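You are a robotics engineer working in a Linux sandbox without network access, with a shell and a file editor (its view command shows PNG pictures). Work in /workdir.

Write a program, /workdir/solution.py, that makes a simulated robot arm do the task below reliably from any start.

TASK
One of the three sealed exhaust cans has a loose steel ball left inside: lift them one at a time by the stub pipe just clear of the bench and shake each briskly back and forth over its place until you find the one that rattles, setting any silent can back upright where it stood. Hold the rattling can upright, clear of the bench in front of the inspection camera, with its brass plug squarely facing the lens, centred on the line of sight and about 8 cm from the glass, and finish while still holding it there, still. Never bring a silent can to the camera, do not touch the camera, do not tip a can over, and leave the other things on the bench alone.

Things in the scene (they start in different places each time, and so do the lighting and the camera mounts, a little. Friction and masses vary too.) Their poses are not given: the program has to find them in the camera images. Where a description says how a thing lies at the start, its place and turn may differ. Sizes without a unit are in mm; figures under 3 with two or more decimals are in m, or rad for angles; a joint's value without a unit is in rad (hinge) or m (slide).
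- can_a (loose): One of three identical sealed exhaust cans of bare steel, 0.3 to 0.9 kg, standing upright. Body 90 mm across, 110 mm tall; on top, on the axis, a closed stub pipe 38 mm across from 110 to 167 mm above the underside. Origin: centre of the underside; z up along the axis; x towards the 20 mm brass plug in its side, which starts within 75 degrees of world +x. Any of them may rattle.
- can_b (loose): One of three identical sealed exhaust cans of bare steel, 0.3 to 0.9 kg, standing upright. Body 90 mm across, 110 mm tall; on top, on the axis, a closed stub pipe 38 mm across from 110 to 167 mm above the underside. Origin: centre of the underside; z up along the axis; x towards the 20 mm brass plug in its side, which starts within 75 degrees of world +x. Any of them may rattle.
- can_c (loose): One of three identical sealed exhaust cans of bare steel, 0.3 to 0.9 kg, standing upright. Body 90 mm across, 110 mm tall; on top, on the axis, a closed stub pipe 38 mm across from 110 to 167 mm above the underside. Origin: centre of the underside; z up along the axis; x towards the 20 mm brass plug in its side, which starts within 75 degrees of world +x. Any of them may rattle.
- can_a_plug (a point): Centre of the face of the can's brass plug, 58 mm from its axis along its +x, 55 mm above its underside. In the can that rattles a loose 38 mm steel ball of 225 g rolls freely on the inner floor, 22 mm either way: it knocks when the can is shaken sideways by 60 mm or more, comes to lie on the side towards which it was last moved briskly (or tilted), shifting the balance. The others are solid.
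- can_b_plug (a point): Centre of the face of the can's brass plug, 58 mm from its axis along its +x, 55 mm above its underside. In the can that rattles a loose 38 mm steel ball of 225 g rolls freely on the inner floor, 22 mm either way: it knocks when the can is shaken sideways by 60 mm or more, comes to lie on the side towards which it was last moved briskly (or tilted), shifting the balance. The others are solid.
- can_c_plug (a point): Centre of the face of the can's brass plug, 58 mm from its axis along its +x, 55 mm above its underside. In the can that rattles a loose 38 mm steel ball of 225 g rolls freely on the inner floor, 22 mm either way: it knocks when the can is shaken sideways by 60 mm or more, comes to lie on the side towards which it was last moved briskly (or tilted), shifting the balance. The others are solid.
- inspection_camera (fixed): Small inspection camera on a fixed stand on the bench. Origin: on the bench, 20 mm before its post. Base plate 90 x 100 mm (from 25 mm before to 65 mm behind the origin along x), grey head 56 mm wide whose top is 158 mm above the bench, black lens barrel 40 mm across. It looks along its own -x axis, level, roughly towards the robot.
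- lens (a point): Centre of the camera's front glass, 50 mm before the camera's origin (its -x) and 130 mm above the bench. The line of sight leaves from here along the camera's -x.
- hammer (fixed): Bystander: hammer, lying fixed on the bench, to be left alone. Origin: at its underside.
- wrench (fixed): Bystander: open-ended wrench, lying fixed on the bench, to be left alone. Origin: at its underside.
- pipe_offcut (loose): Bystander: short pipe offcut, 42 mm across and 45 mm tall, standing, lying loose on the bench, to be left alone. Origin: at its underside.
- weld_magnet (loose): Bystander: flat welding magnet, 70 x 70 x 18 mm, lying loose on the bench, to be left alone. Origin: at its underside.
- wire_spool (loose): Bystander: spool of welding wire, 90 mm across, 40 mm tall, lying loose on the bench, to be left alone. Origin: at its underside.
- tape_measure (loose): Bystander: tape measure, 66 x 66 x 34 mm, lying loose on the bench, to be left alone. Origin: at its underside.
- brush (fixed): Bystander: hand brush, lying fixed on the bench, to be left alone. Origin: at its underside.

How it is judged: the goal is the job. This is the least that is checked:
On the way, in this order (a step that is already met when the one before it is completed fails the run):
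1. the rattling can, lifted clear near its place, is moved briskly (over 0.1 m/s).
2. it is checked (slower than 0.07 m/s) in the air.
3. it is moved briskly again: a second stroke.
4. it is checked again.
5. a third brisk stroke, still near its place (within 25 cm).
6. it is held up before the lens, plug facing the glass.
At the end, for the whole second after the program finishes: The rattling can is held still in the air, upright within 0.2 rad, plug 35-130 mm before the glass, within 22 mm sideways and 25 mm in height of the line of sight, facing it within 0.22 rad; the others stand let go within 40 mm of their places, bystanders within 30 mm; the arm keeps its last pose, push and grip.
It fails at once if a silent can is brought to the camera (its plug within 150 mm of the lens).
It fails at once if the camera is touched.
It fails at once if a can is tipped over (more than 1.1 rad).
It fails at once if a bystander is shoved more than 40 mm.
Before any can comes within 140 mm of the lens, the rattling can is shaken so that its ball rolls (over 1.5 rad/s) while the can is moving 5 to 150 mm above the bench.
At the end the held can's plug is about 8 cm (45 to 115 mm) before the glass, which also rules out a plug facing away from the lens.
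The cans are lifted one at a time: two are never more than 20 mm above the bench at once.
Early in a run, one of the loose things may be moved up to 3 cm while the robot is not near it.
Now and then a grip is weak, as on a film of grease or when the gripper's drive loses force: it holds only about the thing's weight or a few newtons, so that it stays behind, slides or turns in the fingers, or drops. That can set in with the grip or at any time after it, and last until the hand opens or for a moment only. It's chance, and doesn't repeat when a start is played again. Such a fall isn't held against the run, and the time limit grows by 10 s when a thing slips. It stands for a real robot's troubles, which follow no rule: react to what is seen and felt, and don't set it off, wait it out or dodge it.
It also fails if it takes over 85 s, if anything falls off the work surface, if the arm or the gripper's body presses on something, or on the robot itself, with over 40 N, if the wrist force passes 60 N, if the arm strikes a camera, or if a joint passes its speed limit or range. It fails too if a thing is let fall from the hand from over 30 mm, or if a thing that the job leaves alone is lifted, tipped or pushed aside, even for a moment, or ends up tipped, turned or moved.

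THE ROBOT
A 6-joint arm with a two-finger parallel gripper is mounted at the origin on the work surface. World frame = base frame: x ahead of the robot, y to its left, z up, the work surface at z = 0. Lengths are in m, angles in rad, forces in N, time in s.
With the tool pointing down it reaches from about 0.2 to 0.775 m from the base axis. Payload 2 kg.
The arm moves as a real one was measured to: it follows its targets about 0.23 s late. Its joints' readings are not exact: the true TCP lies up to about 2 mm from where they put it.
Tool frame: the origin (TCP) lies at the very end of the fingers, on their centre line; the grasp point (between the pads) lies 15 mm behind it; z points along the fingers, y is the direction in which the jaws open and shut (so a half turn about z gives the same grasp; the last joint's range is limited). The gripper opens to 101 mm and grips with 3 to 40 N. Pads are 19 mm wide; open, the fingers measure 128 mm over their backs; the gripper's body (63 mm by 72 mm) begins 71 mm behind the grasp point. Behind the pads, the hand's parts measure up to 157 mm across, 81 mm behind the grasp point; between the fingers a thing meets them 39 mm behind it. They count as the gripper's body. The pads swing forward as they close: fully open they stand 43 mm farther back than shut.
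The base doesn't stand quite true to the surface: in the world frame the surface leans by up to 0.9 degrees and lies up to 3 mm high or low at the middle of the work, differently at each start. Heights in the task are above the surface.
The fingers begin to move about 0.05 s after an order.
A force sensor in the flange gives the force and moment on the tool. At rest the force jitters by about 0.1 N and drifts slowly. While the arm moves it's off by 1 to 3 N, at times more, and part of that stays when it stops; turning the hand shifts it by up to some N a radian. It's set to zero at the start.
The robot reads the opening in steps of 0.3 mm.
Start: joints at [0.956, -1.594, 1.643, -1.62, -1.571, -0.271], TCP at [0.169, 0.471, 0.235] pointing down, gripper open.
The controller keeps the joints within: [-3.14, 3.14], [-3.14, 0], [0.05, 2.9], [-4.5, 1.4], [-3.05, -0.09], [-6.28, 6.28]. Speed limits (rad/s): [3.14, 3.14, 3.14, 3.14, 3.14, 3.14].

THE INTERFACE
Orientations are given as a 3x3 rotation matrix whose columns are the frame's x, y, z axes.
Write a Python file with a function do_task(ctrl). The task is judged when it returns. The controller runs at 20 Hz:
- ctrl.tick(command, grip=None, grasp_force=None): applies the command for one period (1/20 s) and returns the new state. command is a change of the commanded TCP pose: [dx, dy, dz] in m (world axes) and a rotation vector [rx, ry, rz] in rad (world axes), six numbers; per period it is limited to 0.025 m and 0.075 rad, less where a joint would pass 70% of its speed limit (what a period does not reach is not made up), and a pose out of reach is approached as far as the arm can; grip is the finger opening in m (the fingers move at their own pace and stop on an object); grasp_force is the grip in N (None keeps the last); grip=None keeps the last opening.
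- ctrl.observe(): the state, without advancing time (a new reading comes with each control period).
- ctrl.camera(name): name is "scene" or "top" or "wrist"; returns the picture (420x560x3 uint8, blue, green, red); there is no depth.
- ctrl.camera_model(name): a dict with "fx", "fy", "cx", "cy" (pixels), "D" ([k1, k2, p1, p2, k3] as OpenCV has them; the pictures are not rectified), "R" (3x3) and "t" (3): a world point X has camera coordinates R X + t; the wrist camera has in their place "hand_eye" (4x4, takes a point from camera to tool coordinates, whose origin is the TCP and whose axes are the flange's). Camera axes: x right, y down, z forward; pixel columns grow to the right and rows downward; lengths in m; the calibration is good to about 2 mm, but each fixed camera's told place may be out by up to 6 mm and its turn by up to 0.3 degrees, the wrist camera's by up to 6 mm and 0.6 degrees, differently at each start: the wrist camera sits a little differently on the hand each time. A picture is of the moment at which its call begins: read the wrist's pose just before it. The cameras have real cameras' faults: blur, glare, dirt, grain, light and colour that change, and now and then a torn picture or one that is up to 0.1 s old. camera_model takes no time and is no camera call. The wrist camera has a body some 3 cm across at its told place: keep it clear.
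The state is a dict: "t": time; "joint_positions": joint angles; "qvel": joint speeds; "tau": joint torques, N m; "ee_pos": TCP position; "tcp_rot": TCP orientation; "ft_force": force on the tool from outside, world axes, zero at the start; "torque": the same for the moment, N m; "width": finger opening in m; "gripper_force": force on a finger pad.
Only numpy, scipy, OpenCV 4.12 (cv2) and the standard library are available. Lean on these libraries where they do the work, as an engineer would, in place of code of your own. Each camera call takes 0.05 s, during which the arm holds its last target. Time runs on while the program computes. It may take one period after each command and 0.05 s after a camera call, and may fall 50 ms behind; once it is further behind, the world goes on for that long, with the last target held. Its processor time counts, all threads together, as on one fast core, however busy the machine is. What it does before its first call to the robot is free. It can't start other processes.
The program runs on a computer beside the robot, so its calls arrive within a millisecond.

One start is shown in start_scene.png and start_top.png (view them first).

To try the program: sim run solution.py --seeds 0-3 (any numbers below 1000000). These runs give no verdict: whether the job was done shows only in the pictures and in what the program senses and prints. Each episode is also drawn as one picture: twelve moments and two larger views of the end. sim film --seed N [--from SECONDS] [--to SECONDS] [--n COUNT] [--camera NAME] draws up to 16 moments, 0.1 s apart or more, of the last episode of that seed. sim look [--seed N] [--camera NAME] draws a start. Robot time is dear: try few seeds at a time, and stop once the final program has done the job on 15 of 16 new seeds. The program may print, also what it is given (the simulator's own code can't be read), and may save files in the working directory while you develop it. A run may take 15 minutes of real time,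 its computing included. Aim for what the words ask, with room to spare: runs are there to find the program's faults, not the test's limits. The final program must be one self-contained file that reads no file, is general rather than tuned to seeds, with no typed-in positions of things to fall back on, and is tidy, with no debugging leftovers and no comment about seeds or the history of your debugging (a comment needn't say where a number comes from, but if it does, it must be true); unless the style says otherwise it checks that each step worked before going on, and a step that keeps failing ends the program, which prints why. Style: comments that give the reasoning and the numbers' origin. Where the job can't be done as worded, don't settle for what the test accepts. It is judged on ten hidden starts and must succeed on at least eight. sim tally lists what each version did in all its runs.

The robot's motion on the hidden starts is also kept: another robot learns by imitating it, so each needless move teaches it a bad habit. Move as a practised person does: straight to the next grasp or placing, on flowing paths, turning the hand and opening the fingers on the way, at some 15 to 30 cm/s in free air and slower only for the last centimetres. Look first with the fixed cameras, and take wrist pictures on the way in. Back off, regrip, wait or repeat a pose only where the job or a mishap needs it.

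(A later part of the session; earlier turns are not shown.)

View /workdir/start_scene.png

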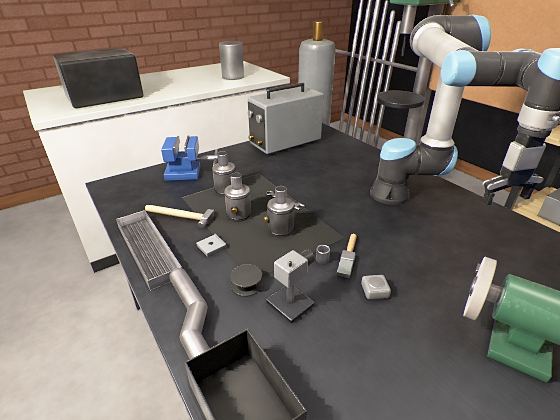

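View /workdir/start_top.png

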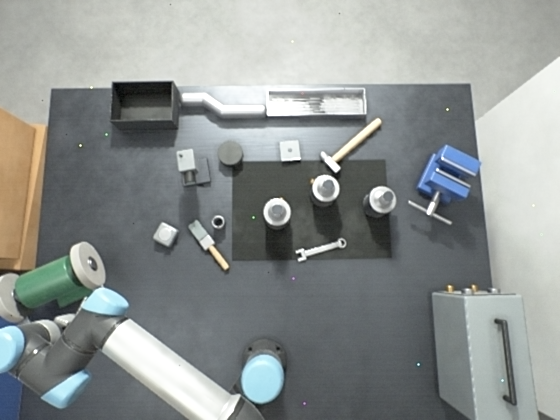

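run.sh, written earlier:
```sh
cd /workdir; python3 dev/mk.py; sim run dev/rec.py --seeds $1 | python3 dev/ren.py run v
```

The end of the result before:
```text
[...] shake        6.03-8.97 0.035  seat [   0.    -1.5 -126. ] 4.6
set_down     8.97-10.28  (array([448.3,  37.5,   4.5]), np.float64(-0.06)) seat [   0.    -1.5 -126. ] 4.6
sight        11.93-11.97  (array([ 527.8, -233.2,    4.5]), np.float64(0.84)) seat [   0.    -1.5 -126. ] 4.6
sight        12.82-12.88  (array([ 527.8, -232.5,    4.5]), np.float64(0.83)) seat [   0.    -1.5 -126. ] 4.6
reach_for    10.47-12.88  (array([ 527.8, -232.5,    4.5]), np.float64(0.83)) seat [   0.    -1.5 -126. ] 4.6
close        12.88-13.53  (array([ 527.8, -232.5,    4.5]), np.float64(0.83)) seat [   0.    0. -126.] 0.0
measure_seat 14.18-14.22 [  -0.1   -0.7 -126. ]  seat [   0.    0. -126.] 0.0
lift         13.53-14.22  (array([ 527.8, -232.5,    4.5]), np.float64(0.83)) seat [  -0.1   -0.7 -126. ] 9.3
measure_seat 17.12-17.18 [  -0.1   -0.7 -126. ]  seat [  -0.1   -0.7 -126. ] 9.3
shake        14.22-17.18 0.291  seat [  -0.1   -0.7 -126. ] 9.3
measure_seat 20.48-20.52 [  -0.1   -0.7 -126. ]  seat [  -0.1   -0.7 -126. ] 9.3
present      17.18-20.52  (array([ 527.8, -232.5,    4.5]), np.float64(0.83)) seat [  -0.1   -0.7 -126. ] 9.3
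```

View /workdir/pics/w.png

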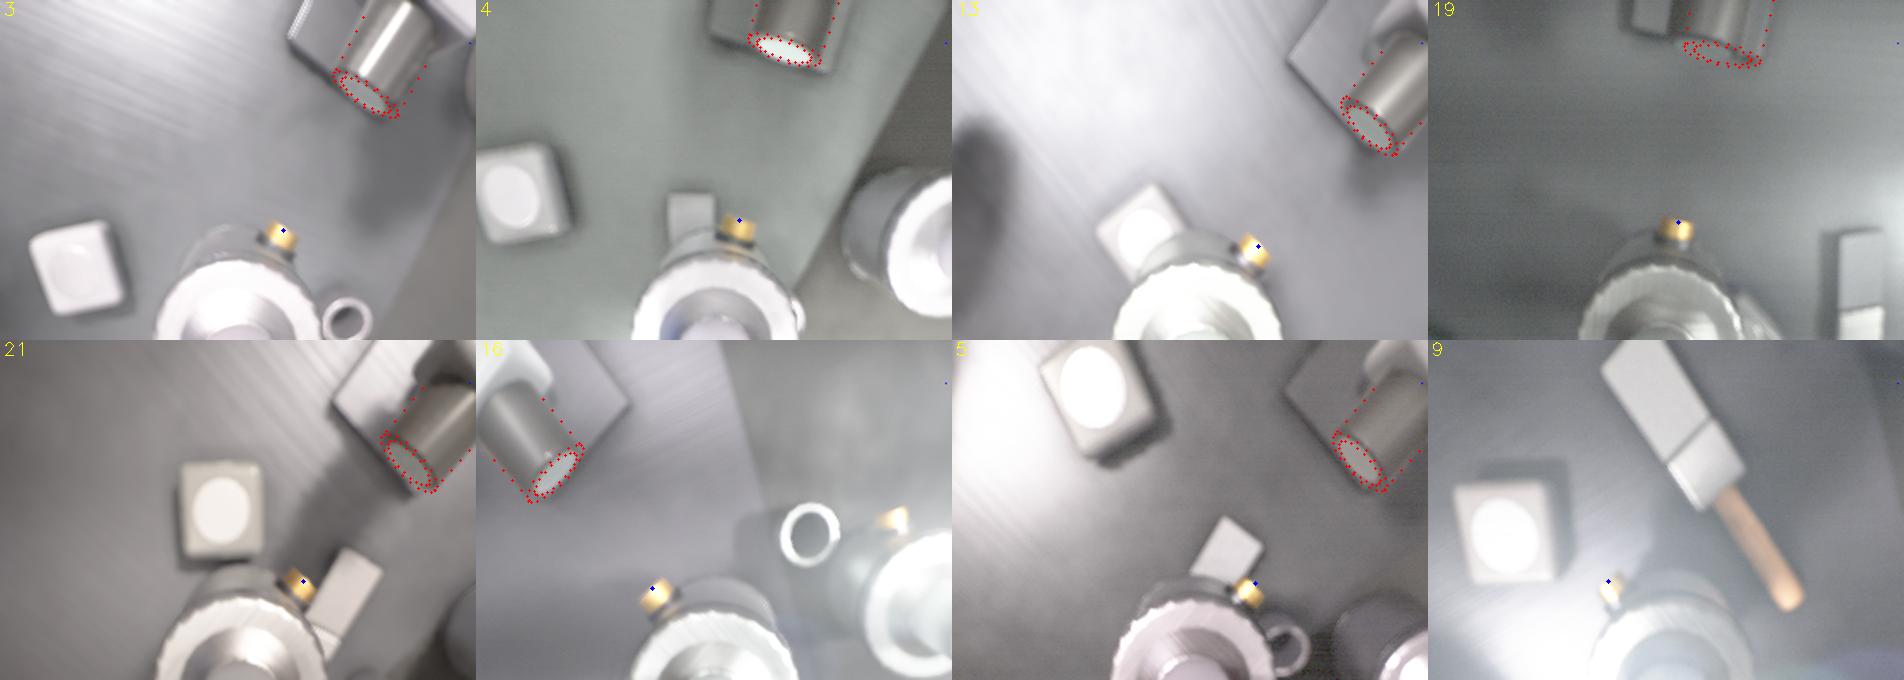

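```bash
cd /workdir; python3 dev/ev.py 9 | tail -42; python3 dev/ov.py 9
```

View /workdir/pics/w.png

View /workdir/pics/p.png

```text
sight        11.18-11.23  (array([ 533. , -188.2,    0. ]), np.float64(0.93)) seat [   0.7   -0.1 -126. ] 5.6
sight        12.08-12.13  (array([ 532.3, -189. ,    0. ]), np.float64(0.94)) seat [   0.7   -0.1 -126. ] 5.6
reach_for    9.83-12.13  (array([ 532.3, -189. ,    0. ]), np.float64(0.94)) seat [   0.7   -0.1 -126. ] 5.6
close        12.13-12.78  (array([ 532.3, -189. ,    0. ]), np.float64(0.94)) seat [   0.    0. -126.] 0.0
measure_seat 13.43-13.48 [   1.5   -0.3 -126. ]  seat [   0.    0. -126.] 0.0
lift         12.78-13.48  (array([ 532.3, -189. ,    0. ]), np.float64(0.94)) seat [   1.5   -0.3 -126. ] 8.0
measure_seat 16.38-16.43 [   1.5   -0.3 -126. ]  seat [   1.5   -0.3 -126. ] 8.0
shake        13.48-16.43 0.543  seat [   1.5   -0.3 -126. ] 8.0
measure_seat 20.23-20.28   seat [   1.5   -0.3 -126. ] 8.0
measure_seat 20.28-20.33   seat [   1.5   -0.3 -126. ] 8.0
measure_seat 20.33-20.38 [  -0.7   -1.1 -132.5]  seat [   1.5   -0.3 -126. ] 8.0
set_down     21.03-22.63  (array([347., 303.,   0.]), np.float64(0.27)) seat [  -0.7   -1.1 -132.5] 8.0
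sight        22.83-22.88  (array([349.2, 303. ,   0. ]), np.float64(0.25)) seat [  -0.7   -1.1 -132.5] 8.0
sight        23.33-23.38  (array([347.7, 303. ,   0. ]), np.float64(0.24)) seat [  -0.7   -1.1 -132.5] 8.0
recover      20.33-23.38  (array([347.7, 303. ,   0. ]), np.float64(0.24)) seat [  -0.7   -1.1 -132.5] 8.0
close        23.38-24.03  (array([347.7, 303. ,   0. ]), np.float64(0.24)) seat [   0.    0. -126.] 0.0
measure_seat 24.68-24.73   seat [   0.    0. -126.] 0.0
measure_seat 24.73-24.78   seat [   0.    0. -126.] 0.0
measure_seat 24.78-24.83 [  -1.1   -1.1 -132.5]  seat [   0.    0. -126.] 0.0
set_down     25.13-26.78  (array([346.7, 303. ,   0. ]), np.float64(0.26)) seat [  -1.1   -1.1 -132.5] 0.0
sight        26.98-27.03  (array([349.7, 303. ,   0. ]), np.float64(0.24)) seat [  -1.1   -1.1 -132.5] 0.0
sight        27.48-27.53  (array([348.2, 302.2,   0. ]), np.float64(0.26)) seat [  -1.1   -1.1 -132.5] 0.0
recover      24.78-27.53  (array([348.2, 302.2,   0. ]), np.float64(0.26)) seat [  -1.1   -1.1 -132.5] 0.0
close        27.53-28.18  (array([348.2, 302.2,   0. ]), np.float64(0.26)) seat [   0.    0. -126.] 0.0
measure_seat 28.83-28.88   seat [   0.    0. -126.] 0.0
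measure_seat 28.88-28.93   seat [   0.    0. -126.] 0.0
measure_seat 28.93-28.98 [  -1.1   -1.1 -132.5]  seat [   0.    0. -126.] 0.0
set_down     29.28-30.93  (array([346.7, 303. ,   0. ]), np.float64(0.27)) seat [  -1.1   -1.1 -132.5] 0.0
sight        31.13-31.18  (array([349.7, 303. ,   0. ]), np.float64(0.25)) seat [  -1.1   -1.1 -132.5] 0.0
sight        31.63-31.68  (array([348.2, 302.2,   0. ]), np.float64(0.26)) seat [  -1.1   -1.1 -132.5] 0.0
recover      28.93-31.68  (array([348.2, 302.2,   0. ]), np.float64(0.26)) seat [  -1.1   -1.1 -132.5] 0.0
close        31.68-32.33  (array([348.2, 302.2,   0. ]), np.float64(0.26)) seat [   0.    0. -126.] 0.0
measure_seat 32.98-33.03   seat [   0.    0. -126.] 0.0
measure_seat 33.03-33.08   seat [   0.    0. -126.] 0.0
measure_seat 33.08-33.13 [  -1.1   -1.1 -132.5]  seat [   0.    0. -126.] 0.0
set_down     33.43-35.08  (array([346.7, 303. ,   0. ]), np.float64(0.27)) seat [  -1.1   -1.1 -132.5] 0.0
sight        35.28-35.33  (array([349.7, 303. ,   0. ]), np.float64(0.25)) seat [  -1.1   -1.1 -132.5] 0.0
sight        35.78-35.83  (array([348.2, 302.2,   0. ]), np.float64(0.27)) seat [  -1.1   -1.1 -132.5] 0.0
recover      33.08-35.83  (array([348.2, 302.2,   0. ]), np.float64(0.27)) seat [  -1.1   -1.1 -132.5] 0.0
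close        35.83-36.48  (array([348.2, 302.2,   0. ]), np.float64(0.27)) seat [   0.    0. -126.] 0.0
measure_seat 37.13-37.18   seat [   0.    0. -126.] 0.0
measure_seat 37.18-37.23   seat [   0.    0. -126.] 0.0
```

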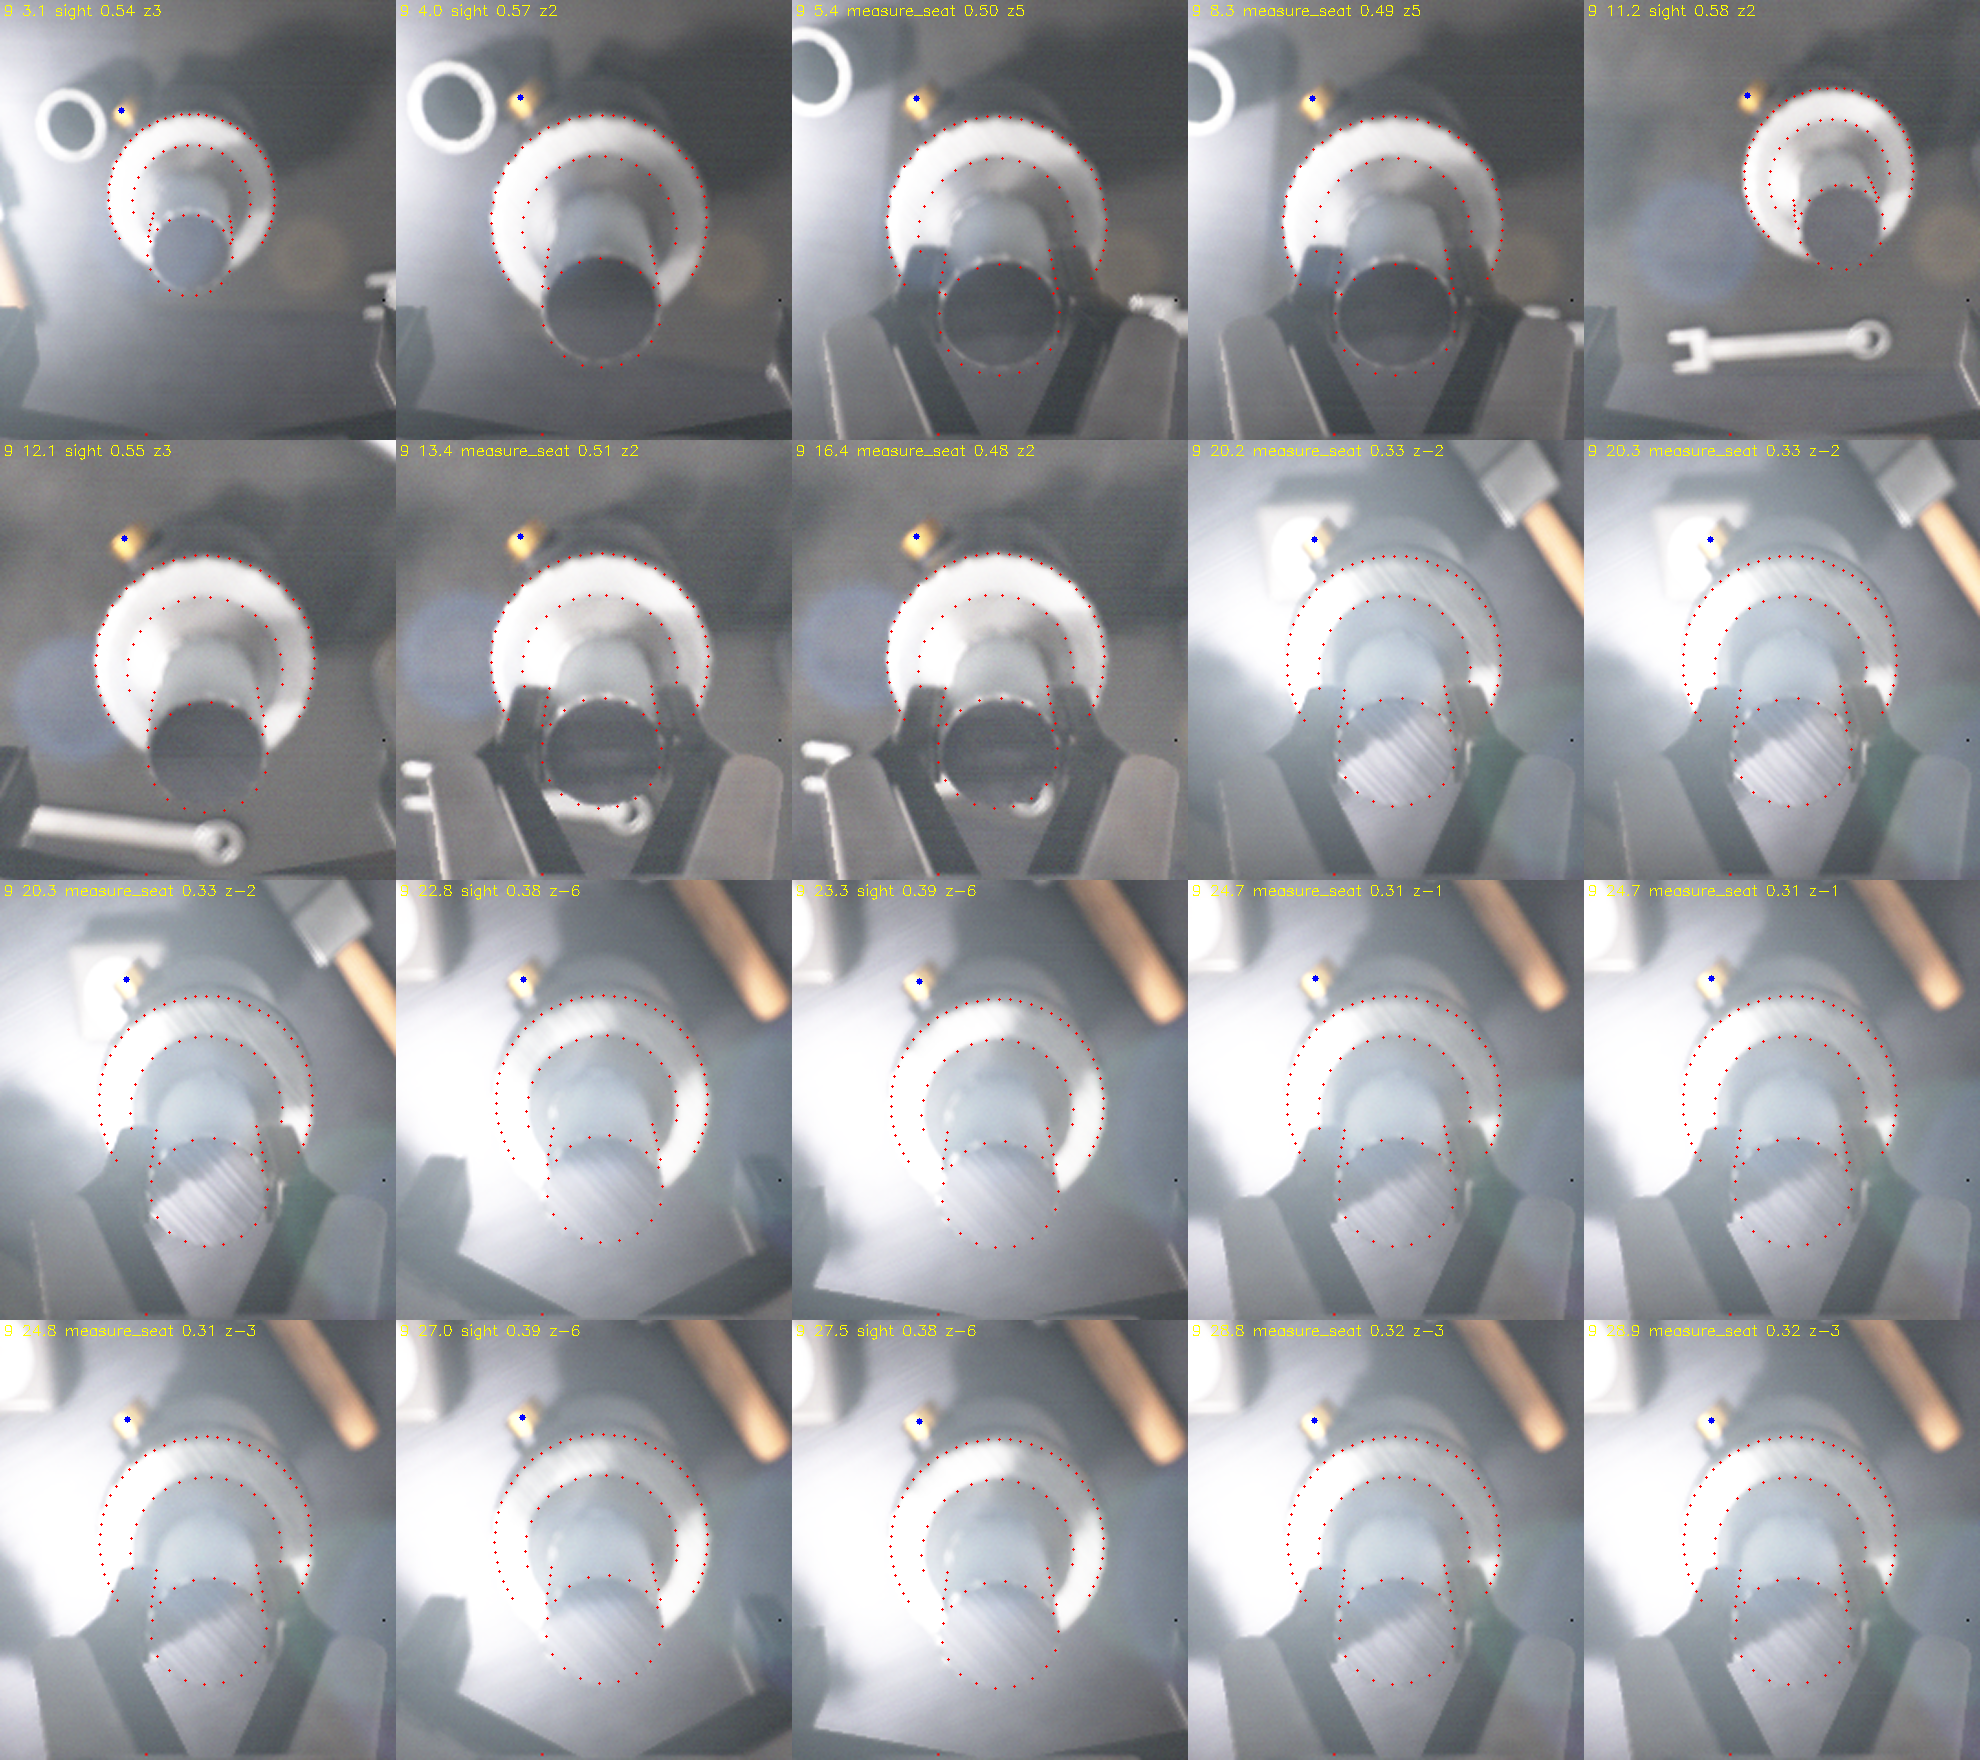

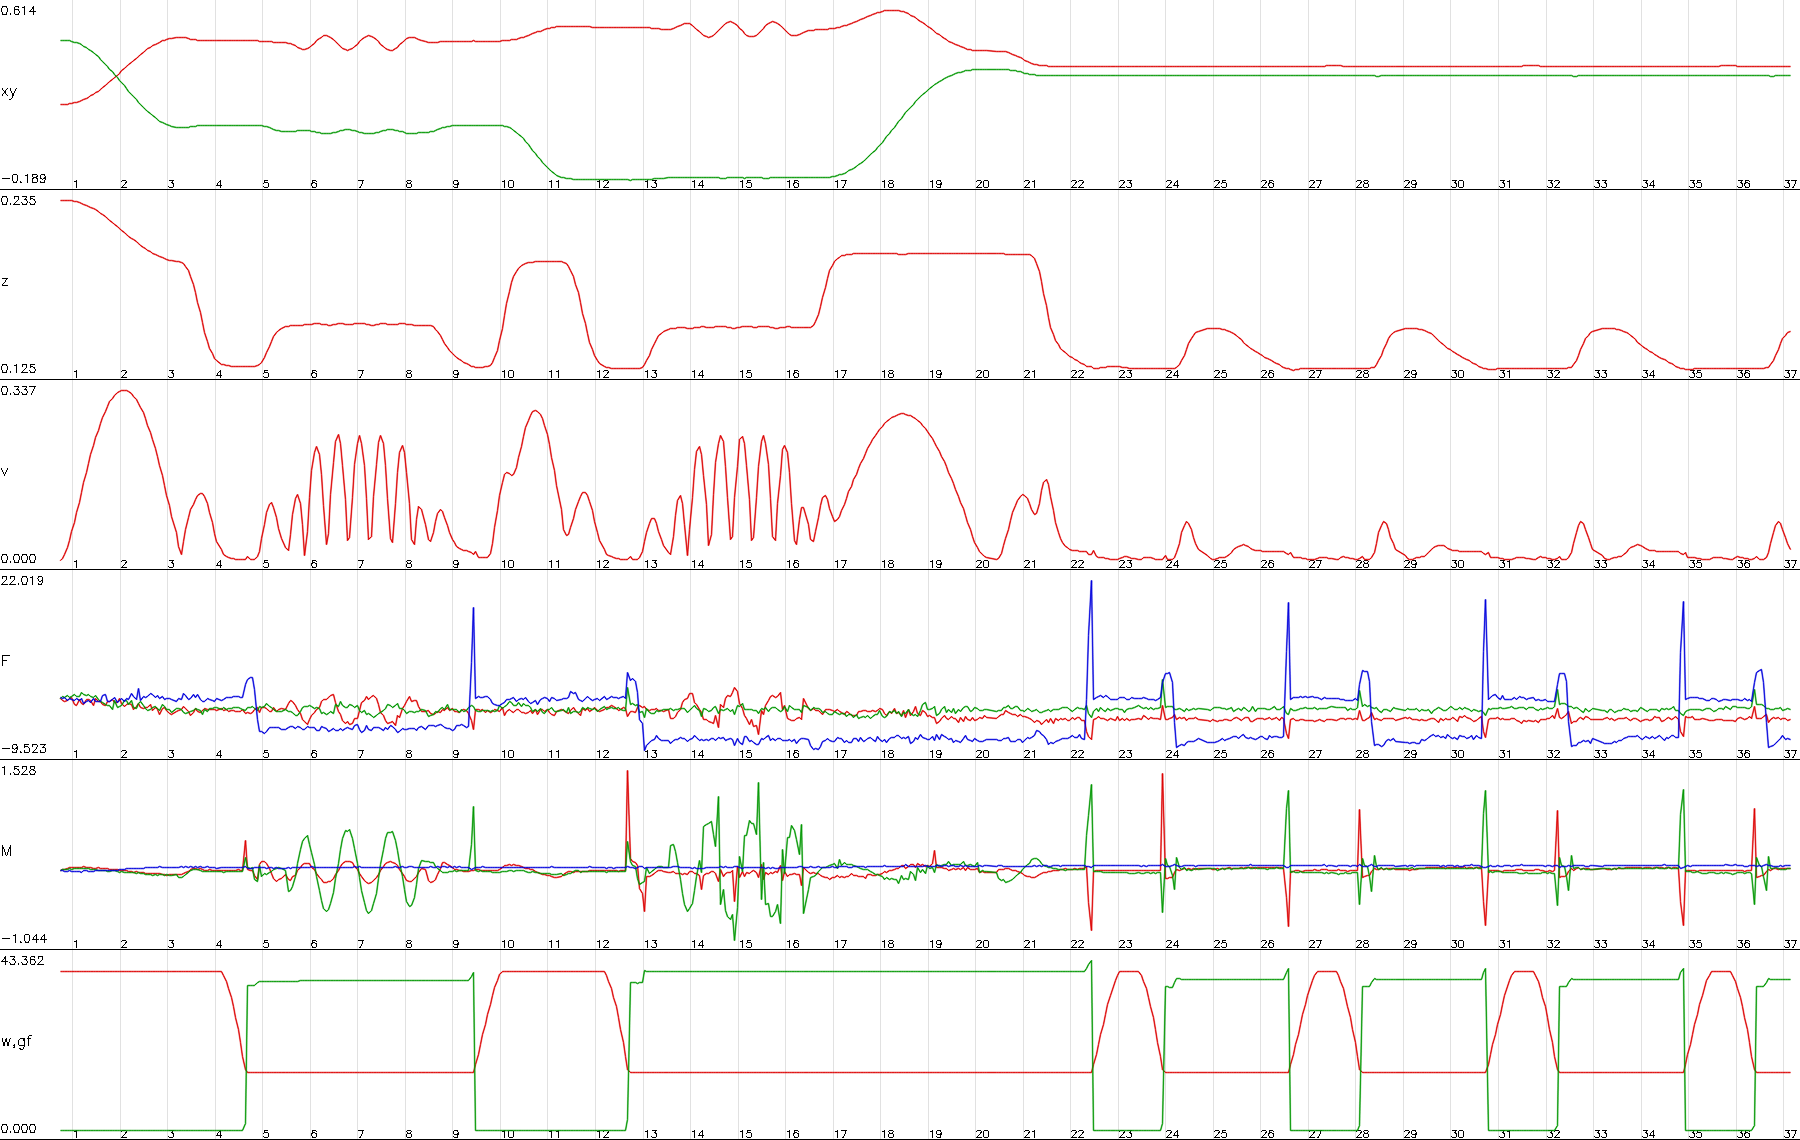

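```bash
cd /workdir; cat > dev/t4.py <<'E'
from ov import *
import solution as S,glob
Ls={f:pickle.load(open(f,'rb')) for f in sorted(glob.glob('data/run_*.pkl'))}
for floor in (1.5,.6):
    def ef(grey):
        gx,gy=cv2.Sobel(grey,-1,1,0),cv2.Sobel(grey,-1,0,1);size=cv2.magnitude(gx,gy);size+=floor+2*np.median(size[::4,::4]);return cv2.merge([gx/size,gy/size])
    S.edge_field=ef;R=[]
    for f,L in Ls.items():
        for p in L['pics']:
            if p[0]=='wrist' and p[3] in('sight','measure_seat','end'):
                v=wv(L,p);g=p[1]['ee_pos']-[0,0,.126] if p[3]!='sight' else p[1]['ee_pos']*[1,1,0]
                pl,s=v.locate_can(g,.045);G=np.pad(lattice(.06,.003),((0,0),(0,1)));sc=v.support(can_edges(v.eye-pl),pl+G).mean(1);d=np.linalg.norm(G,axis=1)
                R.append((s,sc[d>.008].max(),sc[d>.025].max()))
    R=np.array(R);print(floor,len(R),np.percentile(R,[0,5,50,100],axis=0).round(2).T,np.percentile(R[:,0]/R[:,1],[0,5,50]).round(2))
for f,L in Ls.items():
    for e in L['ev']:
        if e[0]=='shake':
            st=[s for _,_,s in L['log'] if e[1]+.41<s['t']<e[2]-.04];P=np.array([s['ee_pos'][:2] for s in st]);d=np.linalg.svd(P-P.mean(0))[2][0]
            tr=P@d;M=np.array([s['torque'][:2] for s in st])[2:-2];pu=np.diff(tr,2);A=np.c_[pu[:-2],pu[1:-1],pu[2:],np.ones(len(M))];r=M-A@np.linalg.lstsq(A,M,rcond=None)[0];rn=np.linalg.norm(r,axis=1)
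            Fz=np.array([s['ft_force'][2] for s in st])
            print(f,'%.3f'%e[3],'rms %.3f med %.3f'%(np.sqrt((rn**2).mean()),np.median(rn)),'pp %.0f'%(np.ptp(tr)*1e3),'W %.1f dFz %.1f'%(e[6],ndimage.median_filter(Fz,3).max()-np.median(Fz)),np.round([p.max() for p in np.array_split(np.linalg.norm(np.diff(r,2,axis=0),axis=1)/2,5)],2))
E
python3 dev/t4.py
```

```text
1.5 102 [[0.28 0.28 0.51 0.64]
 [0.18 0.18 0.25 0.35]
 [0.15 0.16 0.2  0.28]] [1.48 1.5  1.96]
0.6 102 [[0.36 0.37 0.58 0.72]
 [0.24 0.24 0.3  0.42]
 [0.2  0.21 0.25 0.33]] [1.43 1.44 1.86]
data/run_13.pkl 0.024 rms 0.017 med 0.015 pp 73 W 5.3 dFz 0.8 [0.03 0.03 0.03 0.03 0.02]
data/run_13.pkl 0.864 rms 0.266 med 0.066 pp 72 W 8.5 dFz 0.6 [0.13 0.95 1.1  0.8  1.16]
data/run_16.pkl 0.035 rms 0.019 med 0.017 pp 72 W 4.6 dFz 0.3 [0.04 0.04 0.04 0.05 0.02]
data/run_16.pkl 0.291 rms 0.148 med 0.059 pp 73 W 9.3 dFz 0.5 [0.03 0.43 0.35 0.72 0.27]
data/run_19.pkl 1.071 rms 0.341 med 0.113 pp 72 W 5.3 dFz 0.7 [1.01 1.42 1.08 1.08 0.42]
data/run_21.pkl 0.019 rms 0.019 med 0.014 pp 72 W 2.7 dFz 0.5 [0.02 0.02 0.03 0.02 0.02]
data/run_21.pkl 0.017 rms 0.013 med 0.009 pp 72 W 4.6 dFz 0.6 [0.02 0.04 0.02 0.03 0.02]
data/run_21.pkl 0.721 rms 0.235 med 0.078 pp 72 W 7.7 dFz 0.4 [0.05 0.8  0.82 0.45 1.17]
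data/run_3.pkl 0.602 rms 0.232 med 0.123 pp 72 W 8.4 dFz 0.9 [0.43 0.4  0.62 0.94 1.07]
data/run_4.pkl 0.025 rms 0.014 med 0.010 pp 72 W 5.9 dFz 0.5 [0.05 0.03 0.03 0.03 0.02]
data/run_4.pkl 0.677 rms 0.306 med 0.113 pp 72 W 6.2 dFz 0.8 [0.68 0.99 0.59 1.39 0.76]
data/run_5.pkl 0.023 rms 0.019 med 0.017 pp 72 W 4.0 dFz 0.4 [0.03 0.04 0.02 0.03 0.03]
data/run_5.pkl 0.040 rms 0.025 med 0.019 pp 72 W 6.9 dFz 0.3 [0.03 0.04 0.03 0.06 0.06]
data/run_5.pkl 0.734 rms 0.252 med 0.079 pp 72 W 5.9 dFz 0.4 [0.54 1.04 0.74 1.19 0.74]
data/run_9.pkl 0.022 rms 0.011 med 0.008 pp 72 W 5.6 dFz 0.6 [0.02 0.04 0.02 0.03 0.02]
data/run_9.pkl 0.543 rms 0.267 med 0.098 pp 72 W 8.0 dFz 0.5 [0.57 1.19 0.37 1.06 0.46]
```

```bash
cd /workdir; PYTHONPATH=dev python3 - <<'E'
from ed import *
rep("    def plan(self, image, z):",'''    def find_can(self, guess, reach, depth=0.0):
        """The can's place in a wrist view, or None.

        Haze can halve the score, but a true fit still beats its surroundings by 1.4 times or more.
        """
        place, score = self.locate_can(guess, reach, depth)
        around = np.pad(lattice(0.03, 0.003), ((0, 0), (0, 1)))
        around = place + around[np.linalg.norm(around, axis=1) > 0.008]
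        rival = self.support(can_edges(self.eye - place), around).mean(1).max()
        return place if score > max(0.18, 1.25 * rival) else None

    def plan(self, image, z):''')
rep('''                place, score = view.locate_can(can.place, 0.042)
                if score > 0.3:
''','''                place = view.find_can(can.place, 0.042)
                if place is not None:
''')
rep('''            place, score = view.locate_can(can.place, reach)
            if score > 0.3:
''','''            place = view.find_can(can.place, reach)
            if place is not None and self.bench.gap_to_tall(place, can) > -0.03:  # not another can
''')
rep('''        place, score = view.locate_can(guess, 0.024, 0.6 * slide)
        if score < 0.3:
            return None
        plug = find_plug(view, place)
        if plug is not None:
            self.plug_in_hand = wrap(plug - pose[3])
''','''        place = view.find_can(guess, 0.024, 0.6 * slide)
        if place is None:
            return None
        self.plug_in_hand = wrap(find_plug(view, place, pose[3] + self.plug_in_hand) - pose[3])
''')
rep('''def find_plug(view, place):
    """World direction of the plug on the can at `place`, or None if it doesn't show."""''','''def find_plug(view, place, expected=None):
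    """World direction of the plug on the can at `place`, or None if it doesn't show.

    An `expected` direction stands unless the plug is plainly gone from there and elsewhere:
    under a lifted can, a tool's wooden handle may pass for brass.
    """''')
rep('''    if contrast[best] < 0.025:
        return None
''','''    if expected is not None:
        there = contrast[np.abs(wrap(angles[n:-n] - expected)).argmin()]
        if contrast[best] < 0.06 or there > 0.4 * contrast[best]:
            return expected
    if contrast[best] < 0.025:
        return None
''')
rep('''                return seat
        raise Mishap("the can moved in the fingers")
''','''                return seat
        if seat is None:  # either it has slid far, or glare hides it and the feel must do
            seat = self.measure_seat(0.04)
            if (seat is None or seat[2] > self.seat[2] - 0.01) and not self.losing_grip():
                return self.seat
        raise Mishap("the can moved in the fingers")
''')
rep("        gone = self.arm.lift_force() > self.empty_force - 0.35 * self.weight\n","        # The force wanders by about 1 N, so a loss under 2.2 N isn't believed.\n        gone = self.arm.lift_force() - self.empty_force + self.weight > max(2.2, 0.6 * self.weight)\n")
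rep('''            raise Mishap("the fingers did not close on the stub")
''','''            raise Mishap("the fingers did not close on the stub")
        if arm.state["gripper_force"] < 0.4 * GRIP_FORCE:
            raise Mishap("the grip is weak")
''')
rep('''        self.seat = self.check_seat(0.004)  # closing may have nudged it a little
        self.weight = self.empty_force - arm.lift_force()
''','''        weight = self.empty_force - arm.lift_force()
        if weight < 1.2:  # the lightest can weighs 2.9 N
            raise Mishap("the can stayed behind")
        self.seat = self.check_seat(0.004)  # closing may have nudged it a little
        self.weight = weight
''')
rep("delay = max(0.0, duration - 0.35)","delay = max(0.0, duration - 0.25)")
rep("SPEED = 0.22         # mean speed in free air","SPEED = 0.20         # mean speed in free air, which peaks at about 0.3 m/s")
between("    def recover(self","    def run(self):\n        \"\"\"Nearest",'''    def still_held(self):
        """After an alarm: is the lifted can sitting firmly just as it did?"""
        if self.arm.grip != SHUT or not self.weight or self.arm.state["width"] < LOST:
            return False
        self.arm.run(LAG)
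        try:
            self.check_seat(0.0025)
        except Mishap:
            return False
        return not self.losing_grip()

    def put_away(self, can):
        """Stand a badly held can on the bench and open; False if it has fallen out."""
        arm = self.arm
        seat = self.measure_seat(0.04) if arm.state["width"] > LOST else None
        if arm.state["width"] < LOST:
            return False
        self.seat = self.seat if seat is None else seat
        pose = arm.pose()
        if pose[2] + self.seat[2] - can.place[2] < 0.008:
            self.let_go(can)
        elif flat_distance(pose, can.home) < 0.09:
            self.set_down(can, can.home)
        else:  # a failing grip won't last the way home
            spot = self.bench.free_spot(can, pose)
            self.carry(can, spot, pose[3], pose[2] + self.seat[2])
            if arm.finish(-0.2, until=lambda: arm.state["width"] < LOST):
                arm.halt()
                return False
            self.set_down(can, spot)
        return True

    def recover(self, can):
        """After a mishap: get the can standing and the open hand round its stub again."""
        arm = self.arm
        if arm.grip == OPEN:
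            return self.reach_for(can)
        if self.put_away(can):
            arm.run(0.2)
            self.sight(can, 0.045)
            arm.move([*can.place[:2], can.place[2] + GRASP_Z, self.grasp_yaw(can)])
            return self.come_down(can)
        # It has fallen out: rise clear, let it settle, and find where it came to rest.
        can.place = np.r_[arm.goal[:2], can.place[2]]
        can.plug = wrap(arm.goal[3] + self.plug_in_hand)
        arm.grip = OPEN
        arm.move([*arm.goal[:2], max(HOVER_Z, arm.goal[2]), arm.goal[3]], 0.4)
        arm.finish(0.4)
        self.sight(can, 0.1)
        return self.reach_for(can)

    def listen(self, can, direction):
        """Shake the can, a second time if the answer is doubtful; True if it rattles."""
        can.knock = self.shake(direction)
        if KNOCK / 1.6 < can.knock < KNOCK * 1.6:
            can.knock = self.shake(direction)
        rattles = can.knock > KNOCK
        print(f"can at {can.home[:2].round(3)}: knocking {can.knock:.3f} N m,",
              "rattles" if rattles else "silent")
        return rattles

    def handle(self, can):
        """Shake one can. Hold it to the camera if it rattles (True), else put it back."""
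        arm = self.arm
        rattles = False
        for attempt in range(TRIES + 1):
            try:
                if not (attempt and self.still_held()):
                    self.close(can, self.recover(can) if attempt else self.reach_for(can))
                    centre, direction = self.bench.plan_shake(can)
                    self.lift(can.place if rattles else centre)
                elif not rattles:
                    arm.run(self.move_over(centre))
                rattles = rattles or self.listen(can, direction)
                if rattles:
                    self.present(can)
                    return True
                self.set_down(can, can.home)
                arm.move([*arm.goal[:2], HOVER_Z, arm.goal[3]], 0.5)
                arm.run(0.2)  # the fingers are above the stub before the next move gathers pace
                return False
            except Mishap as mishap:
                print(f"{arm.state['t']:.1f} s: {mishap}")
        raise Failure("could not keep hold of the can")

''')
rep("def lift(self, can, to)","def lift(self, to)")
rep('''        if can.home is None:
            can.home = can.place
''','''        if can.home is None:
            can.home = can.place
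''')
rep("TRIES = 4\nROUND = 0.3\n","KNOCK = 0.11         # N m; solid cans measured 0.02 to 0.04, rattling ones 0.3 to 1.1\nROUND = 0.3          # roundness of a round bystander; the cans' shadows mostly score less\nTRIES = 4\n")
rep("GRIP_FORCE = 40.0 ","LOST = 0.030         # an opening under this has no stub in it\nGRIP_FORCE = 40.0 ")
save()
E
python3 - <<'E'
s=open('/workdir/dev/mk.py').read()
s=s.replace("open('/workdir/dev/rec.py','w')","""import os
F=os.environ.get('FAULT')
if F:
    # FAULT = kind,phase,delay : spoil the grip once, from the test harness only
    kind,phase,delay=F.split(',')
    src=src.replace('    #FAULT','''    fs={'t':None,'done':False}
    t0=W.tick
    def tk(s,c,g=None,f=None):
        t=ctrl.observe()['t']
        if fs['t'] is None and cur[-1]==%r: fs['t']=t+%s
        on=fs['t'] is not None and t>=fs['t'] and not fs['done']
        if on and g==OPEN: fs['done']=True;on=False
        k=%r
        if on and k=='blip' and t>fs['t']+.12: fs['done']=True;on=False
        if on and k=='drop' and t>fs['t']+.3: fs['done']=True;on=False
        if on:
            f=3.
            if k in('drop','grease'): g=.04
        r=t0(s,c,g,f)
        if on and k in('grease','drop','blip'): r=dict(r,gripper_force=38.,width=.037)
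        if on and k=='grease': W.observe=staticmethod(lambda:dict(ctrl.observe(),gripper_force=38.,width=.037))
        else: W.observe=staticmethod(ctrl.observe)
        return r
    W.tick=tk'''%(phase,delay,kind))
open('/workdir/dev/rec.py','w')""")
open('/workdir/dev/mk.py','w').write(s)
E
bash dev/run.sh 9; for f in grease,lift,0 grease,shake,0.9 weak,shake,1.2 drop,present,0.9; do echo "== $f"; FAULT=$f bash dev/run.sh 19; python3 dev/end.py 19; cp data/run_19.pkl data/run_19$f.pkl; done
```

```text
seed 9: ran (22.49 s, 0.34 s of it while the program computed)
  peaks (forces smoothed over 0.04 s; joint_speed as a share of its limit): {'wrist_N': 9.19, 'joint_speed': 0.25}
  printed:
    can at [0.468 0.068]: knocking 0.015 N m, silent
    can at [ 0.533 -0.188]: knocking 0.405 N m, rattles
    holding the rattling can before the lens
    end 21.0
seed 9 drawn, picture: /workdir/pics/film_41_9.png
1 run
== grease,lift,0
seed 19: ran (15.86 s, 0.36 s of it while the program computed)
  peaks (forces smoothed over 0.04 s; joint_speed as a share of its limit): {'wrist_N': 6.77, 'joint_speed': 0.25}
  printed:
    5.7 s: the can stayed behind
    can at [ 0.475 -0.007]: knocking 0.255 N m, rattles
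    holding the rattling can before the lens
    end 14.4
seed 19 drawn, picture: /workdir/pics/film_42_19.png
1 run
19 gap 83 side -2  height -1  facing 0.00  (score 0.30) yaws [-0.12 -0.15] terr [[-6.0, -8.0]]
== grease,shake,0.9
seed 19: ran (17.27 s, 0.33 s of it while the program computed)
  peaks (forces smoothed over 0.04 s; joint_speed as a share of its limit): {'wrist_N': 6.97, 'joint_speed': 0.25}
  printed:
    6.7 s: the can is slipping
    can at [ 0.475 -0.007]: knocking 0.603 N m, rattles
    holding the rattling can before the lens
    end 15.8
seed 19 drawn, picture: /workdir/pics/film_43_19.png
1 run
19 gap 84 side -3  height -1  facing -0.01  (score 0.32) yaws [-0.12 -0.15] terr [[-6.0, -8.0]]
== weak,shake,1.2
seed 19: ran (18.42 s, 0.32 s of it while the program computed)
  peaks (forces smoothed over 0.04 s; joint_speed as a share of its limit): {'wrist_N': 14.58, 'joint_speed': 0.25}
  printed:
    7.0 s: the can is slipping
    can at [ 0.475 -0.007]: knocking 0.286 N m, rattles
    holding the rattling can before the lens
    end 17.0
seed 19 drawn, picture: /workdir/pics/film_44_19.png
1 run
19 gap 82 side -3  height -1  facing -0.01  (score 0.28) yaws [-0.12 -0.15] terr [[-6.0, -8.0]]
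== drop,present,0.9
seed 19: ran (12.89 s, 0.34 s of it while the program computed)
  peaks (forces smoothed over 0.04 s; joint_speed as a share of its limit): {'wrist_N': 40.31, 'joint_speed': 0.25}
  printed:
    can at [ 0.475 -0.007]: knocking 0.291 N m, rattles
    9.7 s: the can is slipping
    stopped: the can is not standing where it should be
    end 11.4
seed 19 drawn, picture: /workdir/pics/film_45_19.png
1 run
19 gap -23 side -423  height -9  facing 2.85  (score 0.15) yaws [-0.12 -0.15] terr [[-6.0, -8.0]]
```

```bash
cd /workdir; python3 dev/ev.py 19 | tail -6; sim film --seed 19 --from 9.3 --to 11.3 --n 16 --camera wrist
```

View /workdir/pics/film_45_19.png

View /workdir/pics/p.png

```text
measure_seat 5.69-5.74 [   2.2    0.  -126. ]  seat [   0.    0. -126.] 0.0
lift         5.04-5.74   seat [   2.2    0.  -126. ] 6.3
measure_seat 8.64-8.69 [   0.7    0.  -126. ]  seat [   2.2    0.  -126. ] 6.3
shake        5.74-8.69 0.291  seat [   2.2    0.  -126. ] 6.3
measure_seat 9.99-10.04 [   4.2    2.3 -155. ]  seat [   2.2    0.  -126. ] 6.3
set_down     10.04-10.84  (array([482.6,   1.8,   1.5]), np.float64(-0.16)) seat [   4.2    2.3 -155. ] 6.3
picture: /workdir/pics/part_0_19.png
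```

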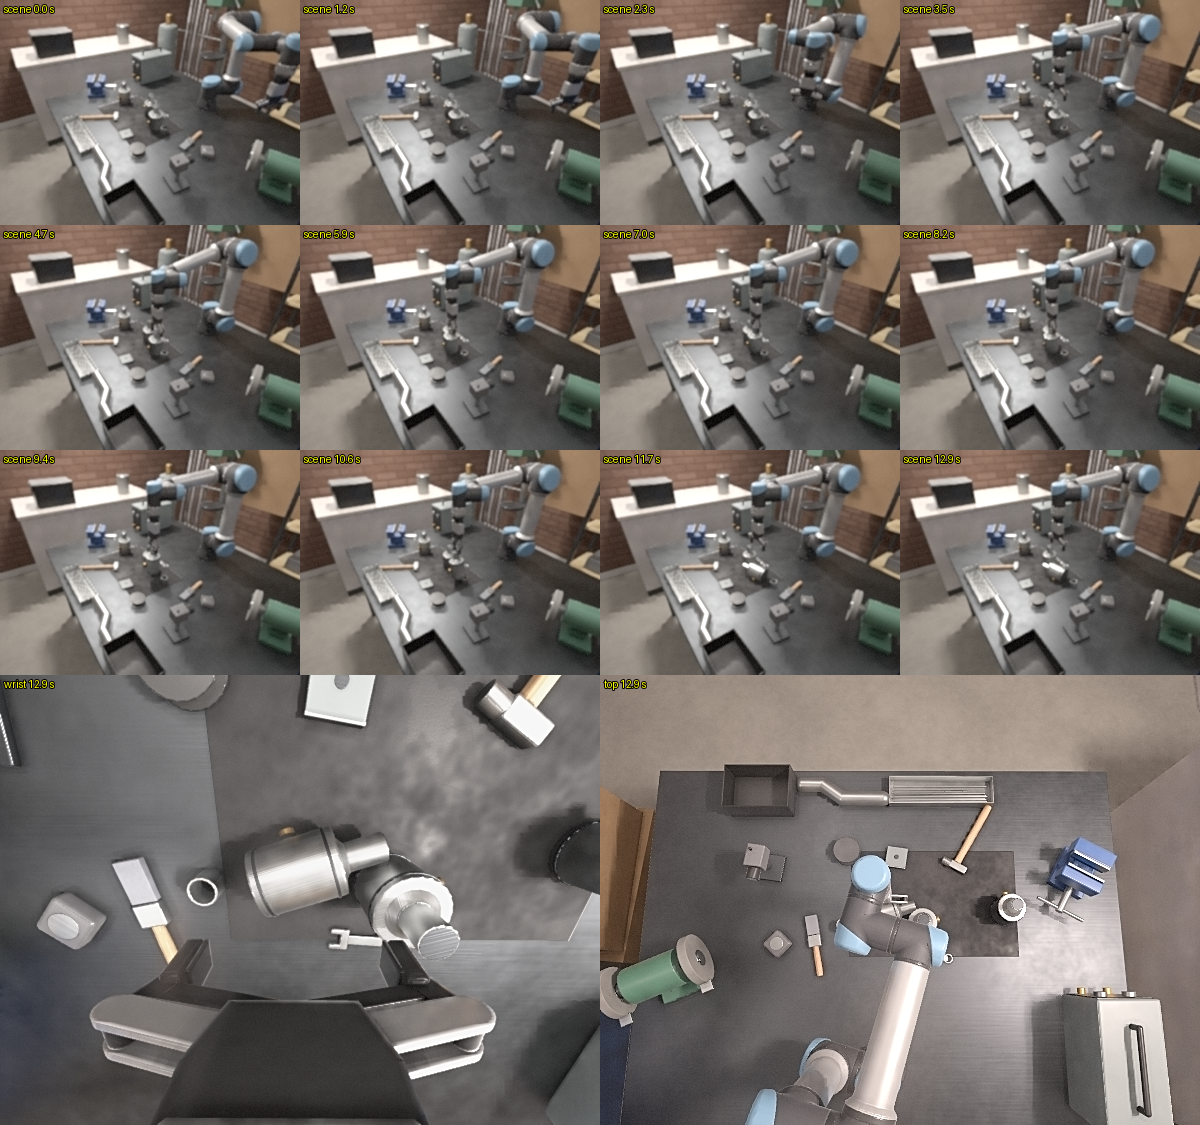

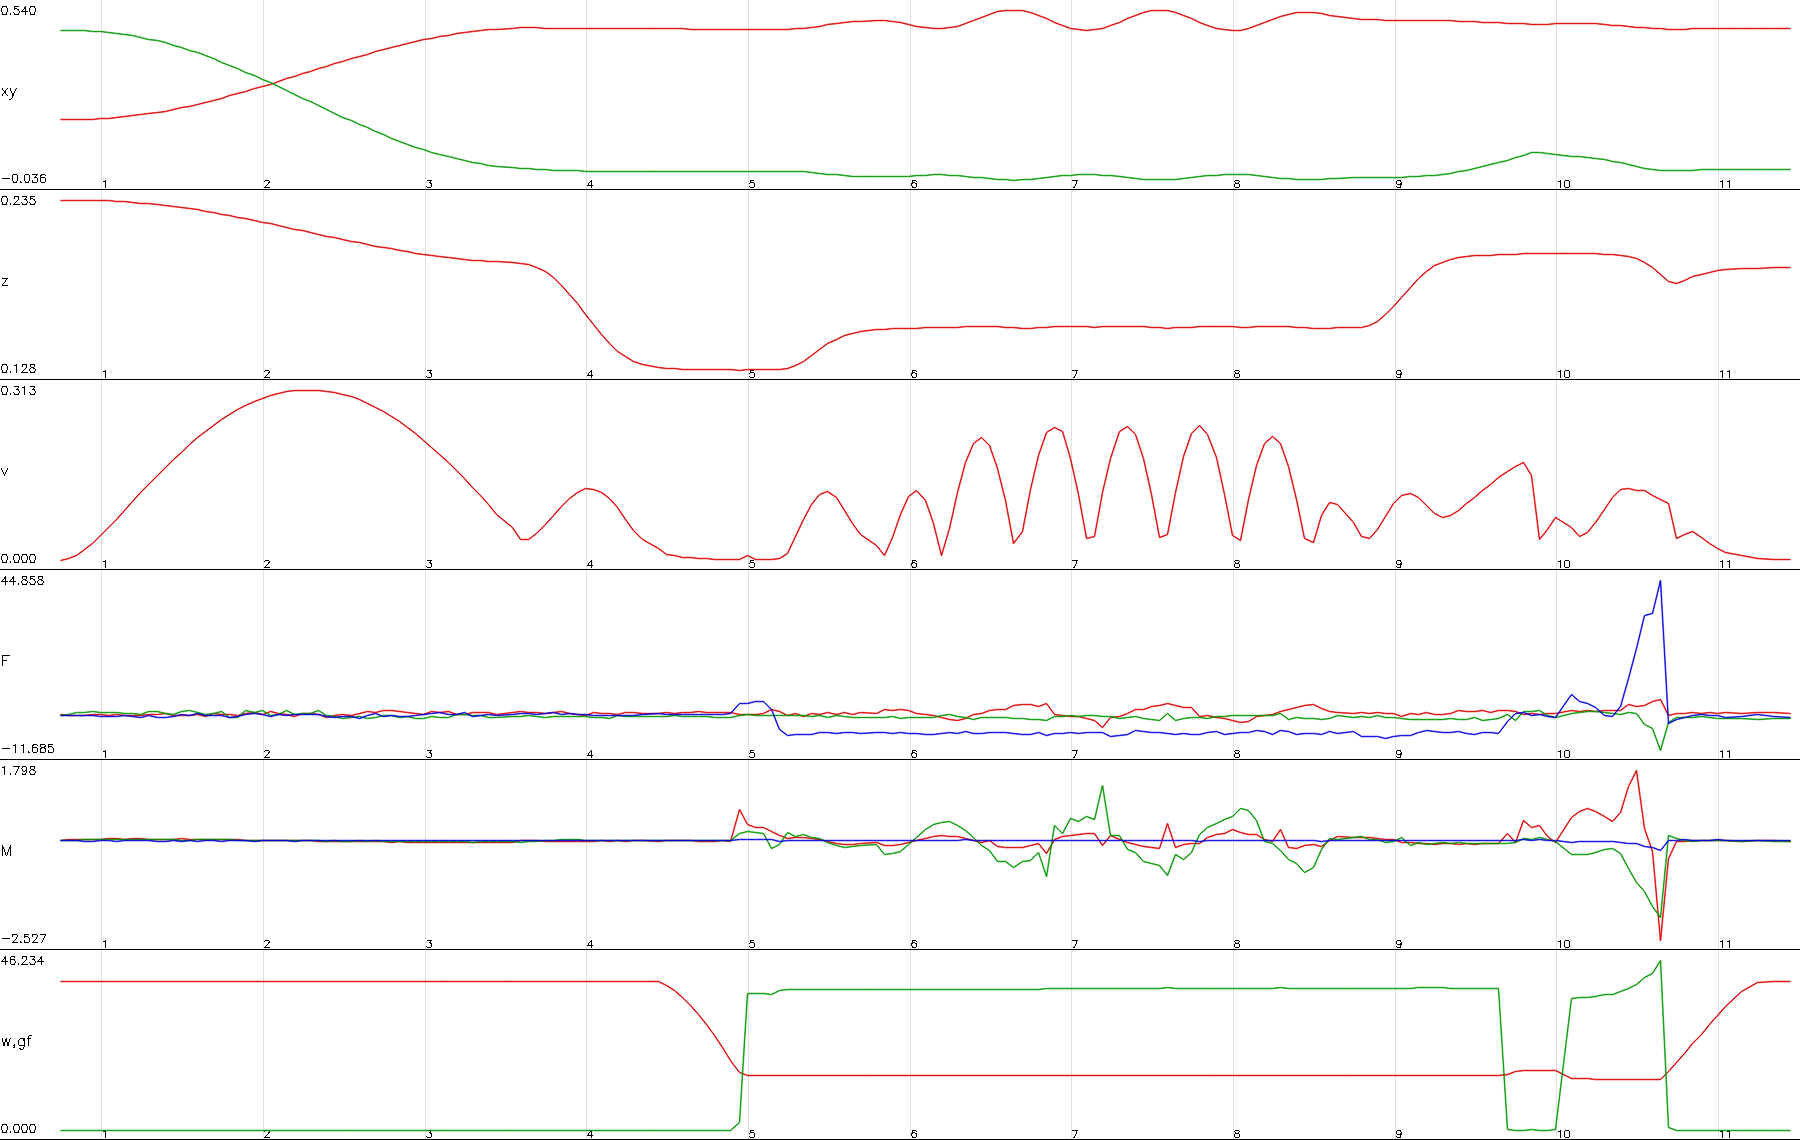

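```bash
cd /workdir; PYTHONPATH=dev python3 - <<'E'
from ed import *
rep("        arm.run(delay + 0.3)\n","")
between("        elif flat_distance(pose, can.home) < 0.09:","            if arm.finish(-0.2",'''        elif pose[2] < can.home[2] + GRASP_Z + LIFT + 0.01:  # still where it was shaken
            self.set_down(can, can.home)
        else:
            # A failing grip won't last the way home. The can may have sunk on to a bystander,
            # so it goes up before it goes sideways.
            spot = self.bench.free_spot(can, pose)
            height = max(pose[2] + self.seat[2], OFFCUT[1] + 0.02)
            self.carry(can, spot, pose[3], height)
''')
rep("0.2 * (rise > 0.01))","0.2 * (rise > 0.005))")
save()
E
for f in drop,present,0.9 ; do echo "== $f"; FAULT=$f bash dev/run.sh 19; python3 dev/end.py 19; done
for f in drop,present,1.6 blip,present,2.5 blip,shake,1.0; do echo "== $f"; FAULT=$f bash dev/run.sh 9; python3 dev/end.py 9; done
```

```text
== drop,present,0.9
seed 19: ran (19.37 s, 0.32 s of it while the program computed)
  peaks (forces smoothed over 0.04 s; joint_speed as a share of its limit): {'wrist_N': 10.42, 'joint_speed': 0.25}
  printed:
    can at [ 0.475 -0.007]: knocking 0.286 N m, rattles
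    9.7 s: the can is slipping
    holding the rattling can before the lens
    end 17.9
seed 19 drawn, picture: /workdir/pics/film_46_19.png
1 run
19 gap 82 side -3  height -1  facing -0.01  (score 0.31) yaws [-0.12 -0.15] terr [[-6.0, -8.0]]
== drop,present,1.6
seed 9: ran (27.3 s, 0.35 s of it while the program computed)
  peaks (forces smoothed over 0.04 s; joint_speed as a share of its limit): {'wrist_N': 9.19, 'joint_speed': 0.25}
  printed:
    can at [0.468 0.068]: knocking 0.013 N m, silent
    can at [ 0.533 -0.188]: knocking 0.374 N m, rattles
    18.6 s: the can is slipping
    holding the rattling can before the lens
    end 25.9
seed 9 drawn, picture: /workdir/pics/film_47_9.png
1 run
9 gap 78 side -4  height -1  facing -0.03  (score 0.31) yaws [0.24 0.27] terr [[-6.0, -4.0]]
== blip,present,2.5
seed 9: ran (22.32 s, 0.33 s of it while the program computed)
  peaks (forces smoothed over 0.04 s; joint_speed as a share of its limit): {'wrist_N': 13.86, 'joint_speed': 0.25}
  printed:
    can at [0.468 0.068]: knocking 0.023 N m, silent
    can at [ 0.533 -0.188]: knocking 0.414 N m, rattles
    holding the rattling can before the lens
    end 20.9
seed 9 drawn, picture: /workdir/pics/film_48_9.png
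1 run
9 gap 78 side -2  height -1  facing 2.46  (score 0.30) yaws [0.24 0.27] terr [[-6.0, -4.0]]
== blip,shake,1.0
seed 9: ran (22.36 s, 0.31 s of it while the program computed)
  peaks (forces smoothed over 0.04 s; joint_speed as a share of its limit): {'wrist_N': 13.48, 'joint_speed': 0.25}
  printed:
    can at [0.468 0.068]: knocking 0.058 N m, silent
    can at [ 0.533 -0.188]: knocking 0.374 N m, rattles
    holding the rattling can before the lens
    end 20.9
seed 9 drawn, picture: /workdir/pics/film_49_9.png
1 run
9 gap 78 side -3  height -1  facing 2.46  (score 0.29) yaws [0.24 0.27] terr [[-6.0, -4.0]]
```

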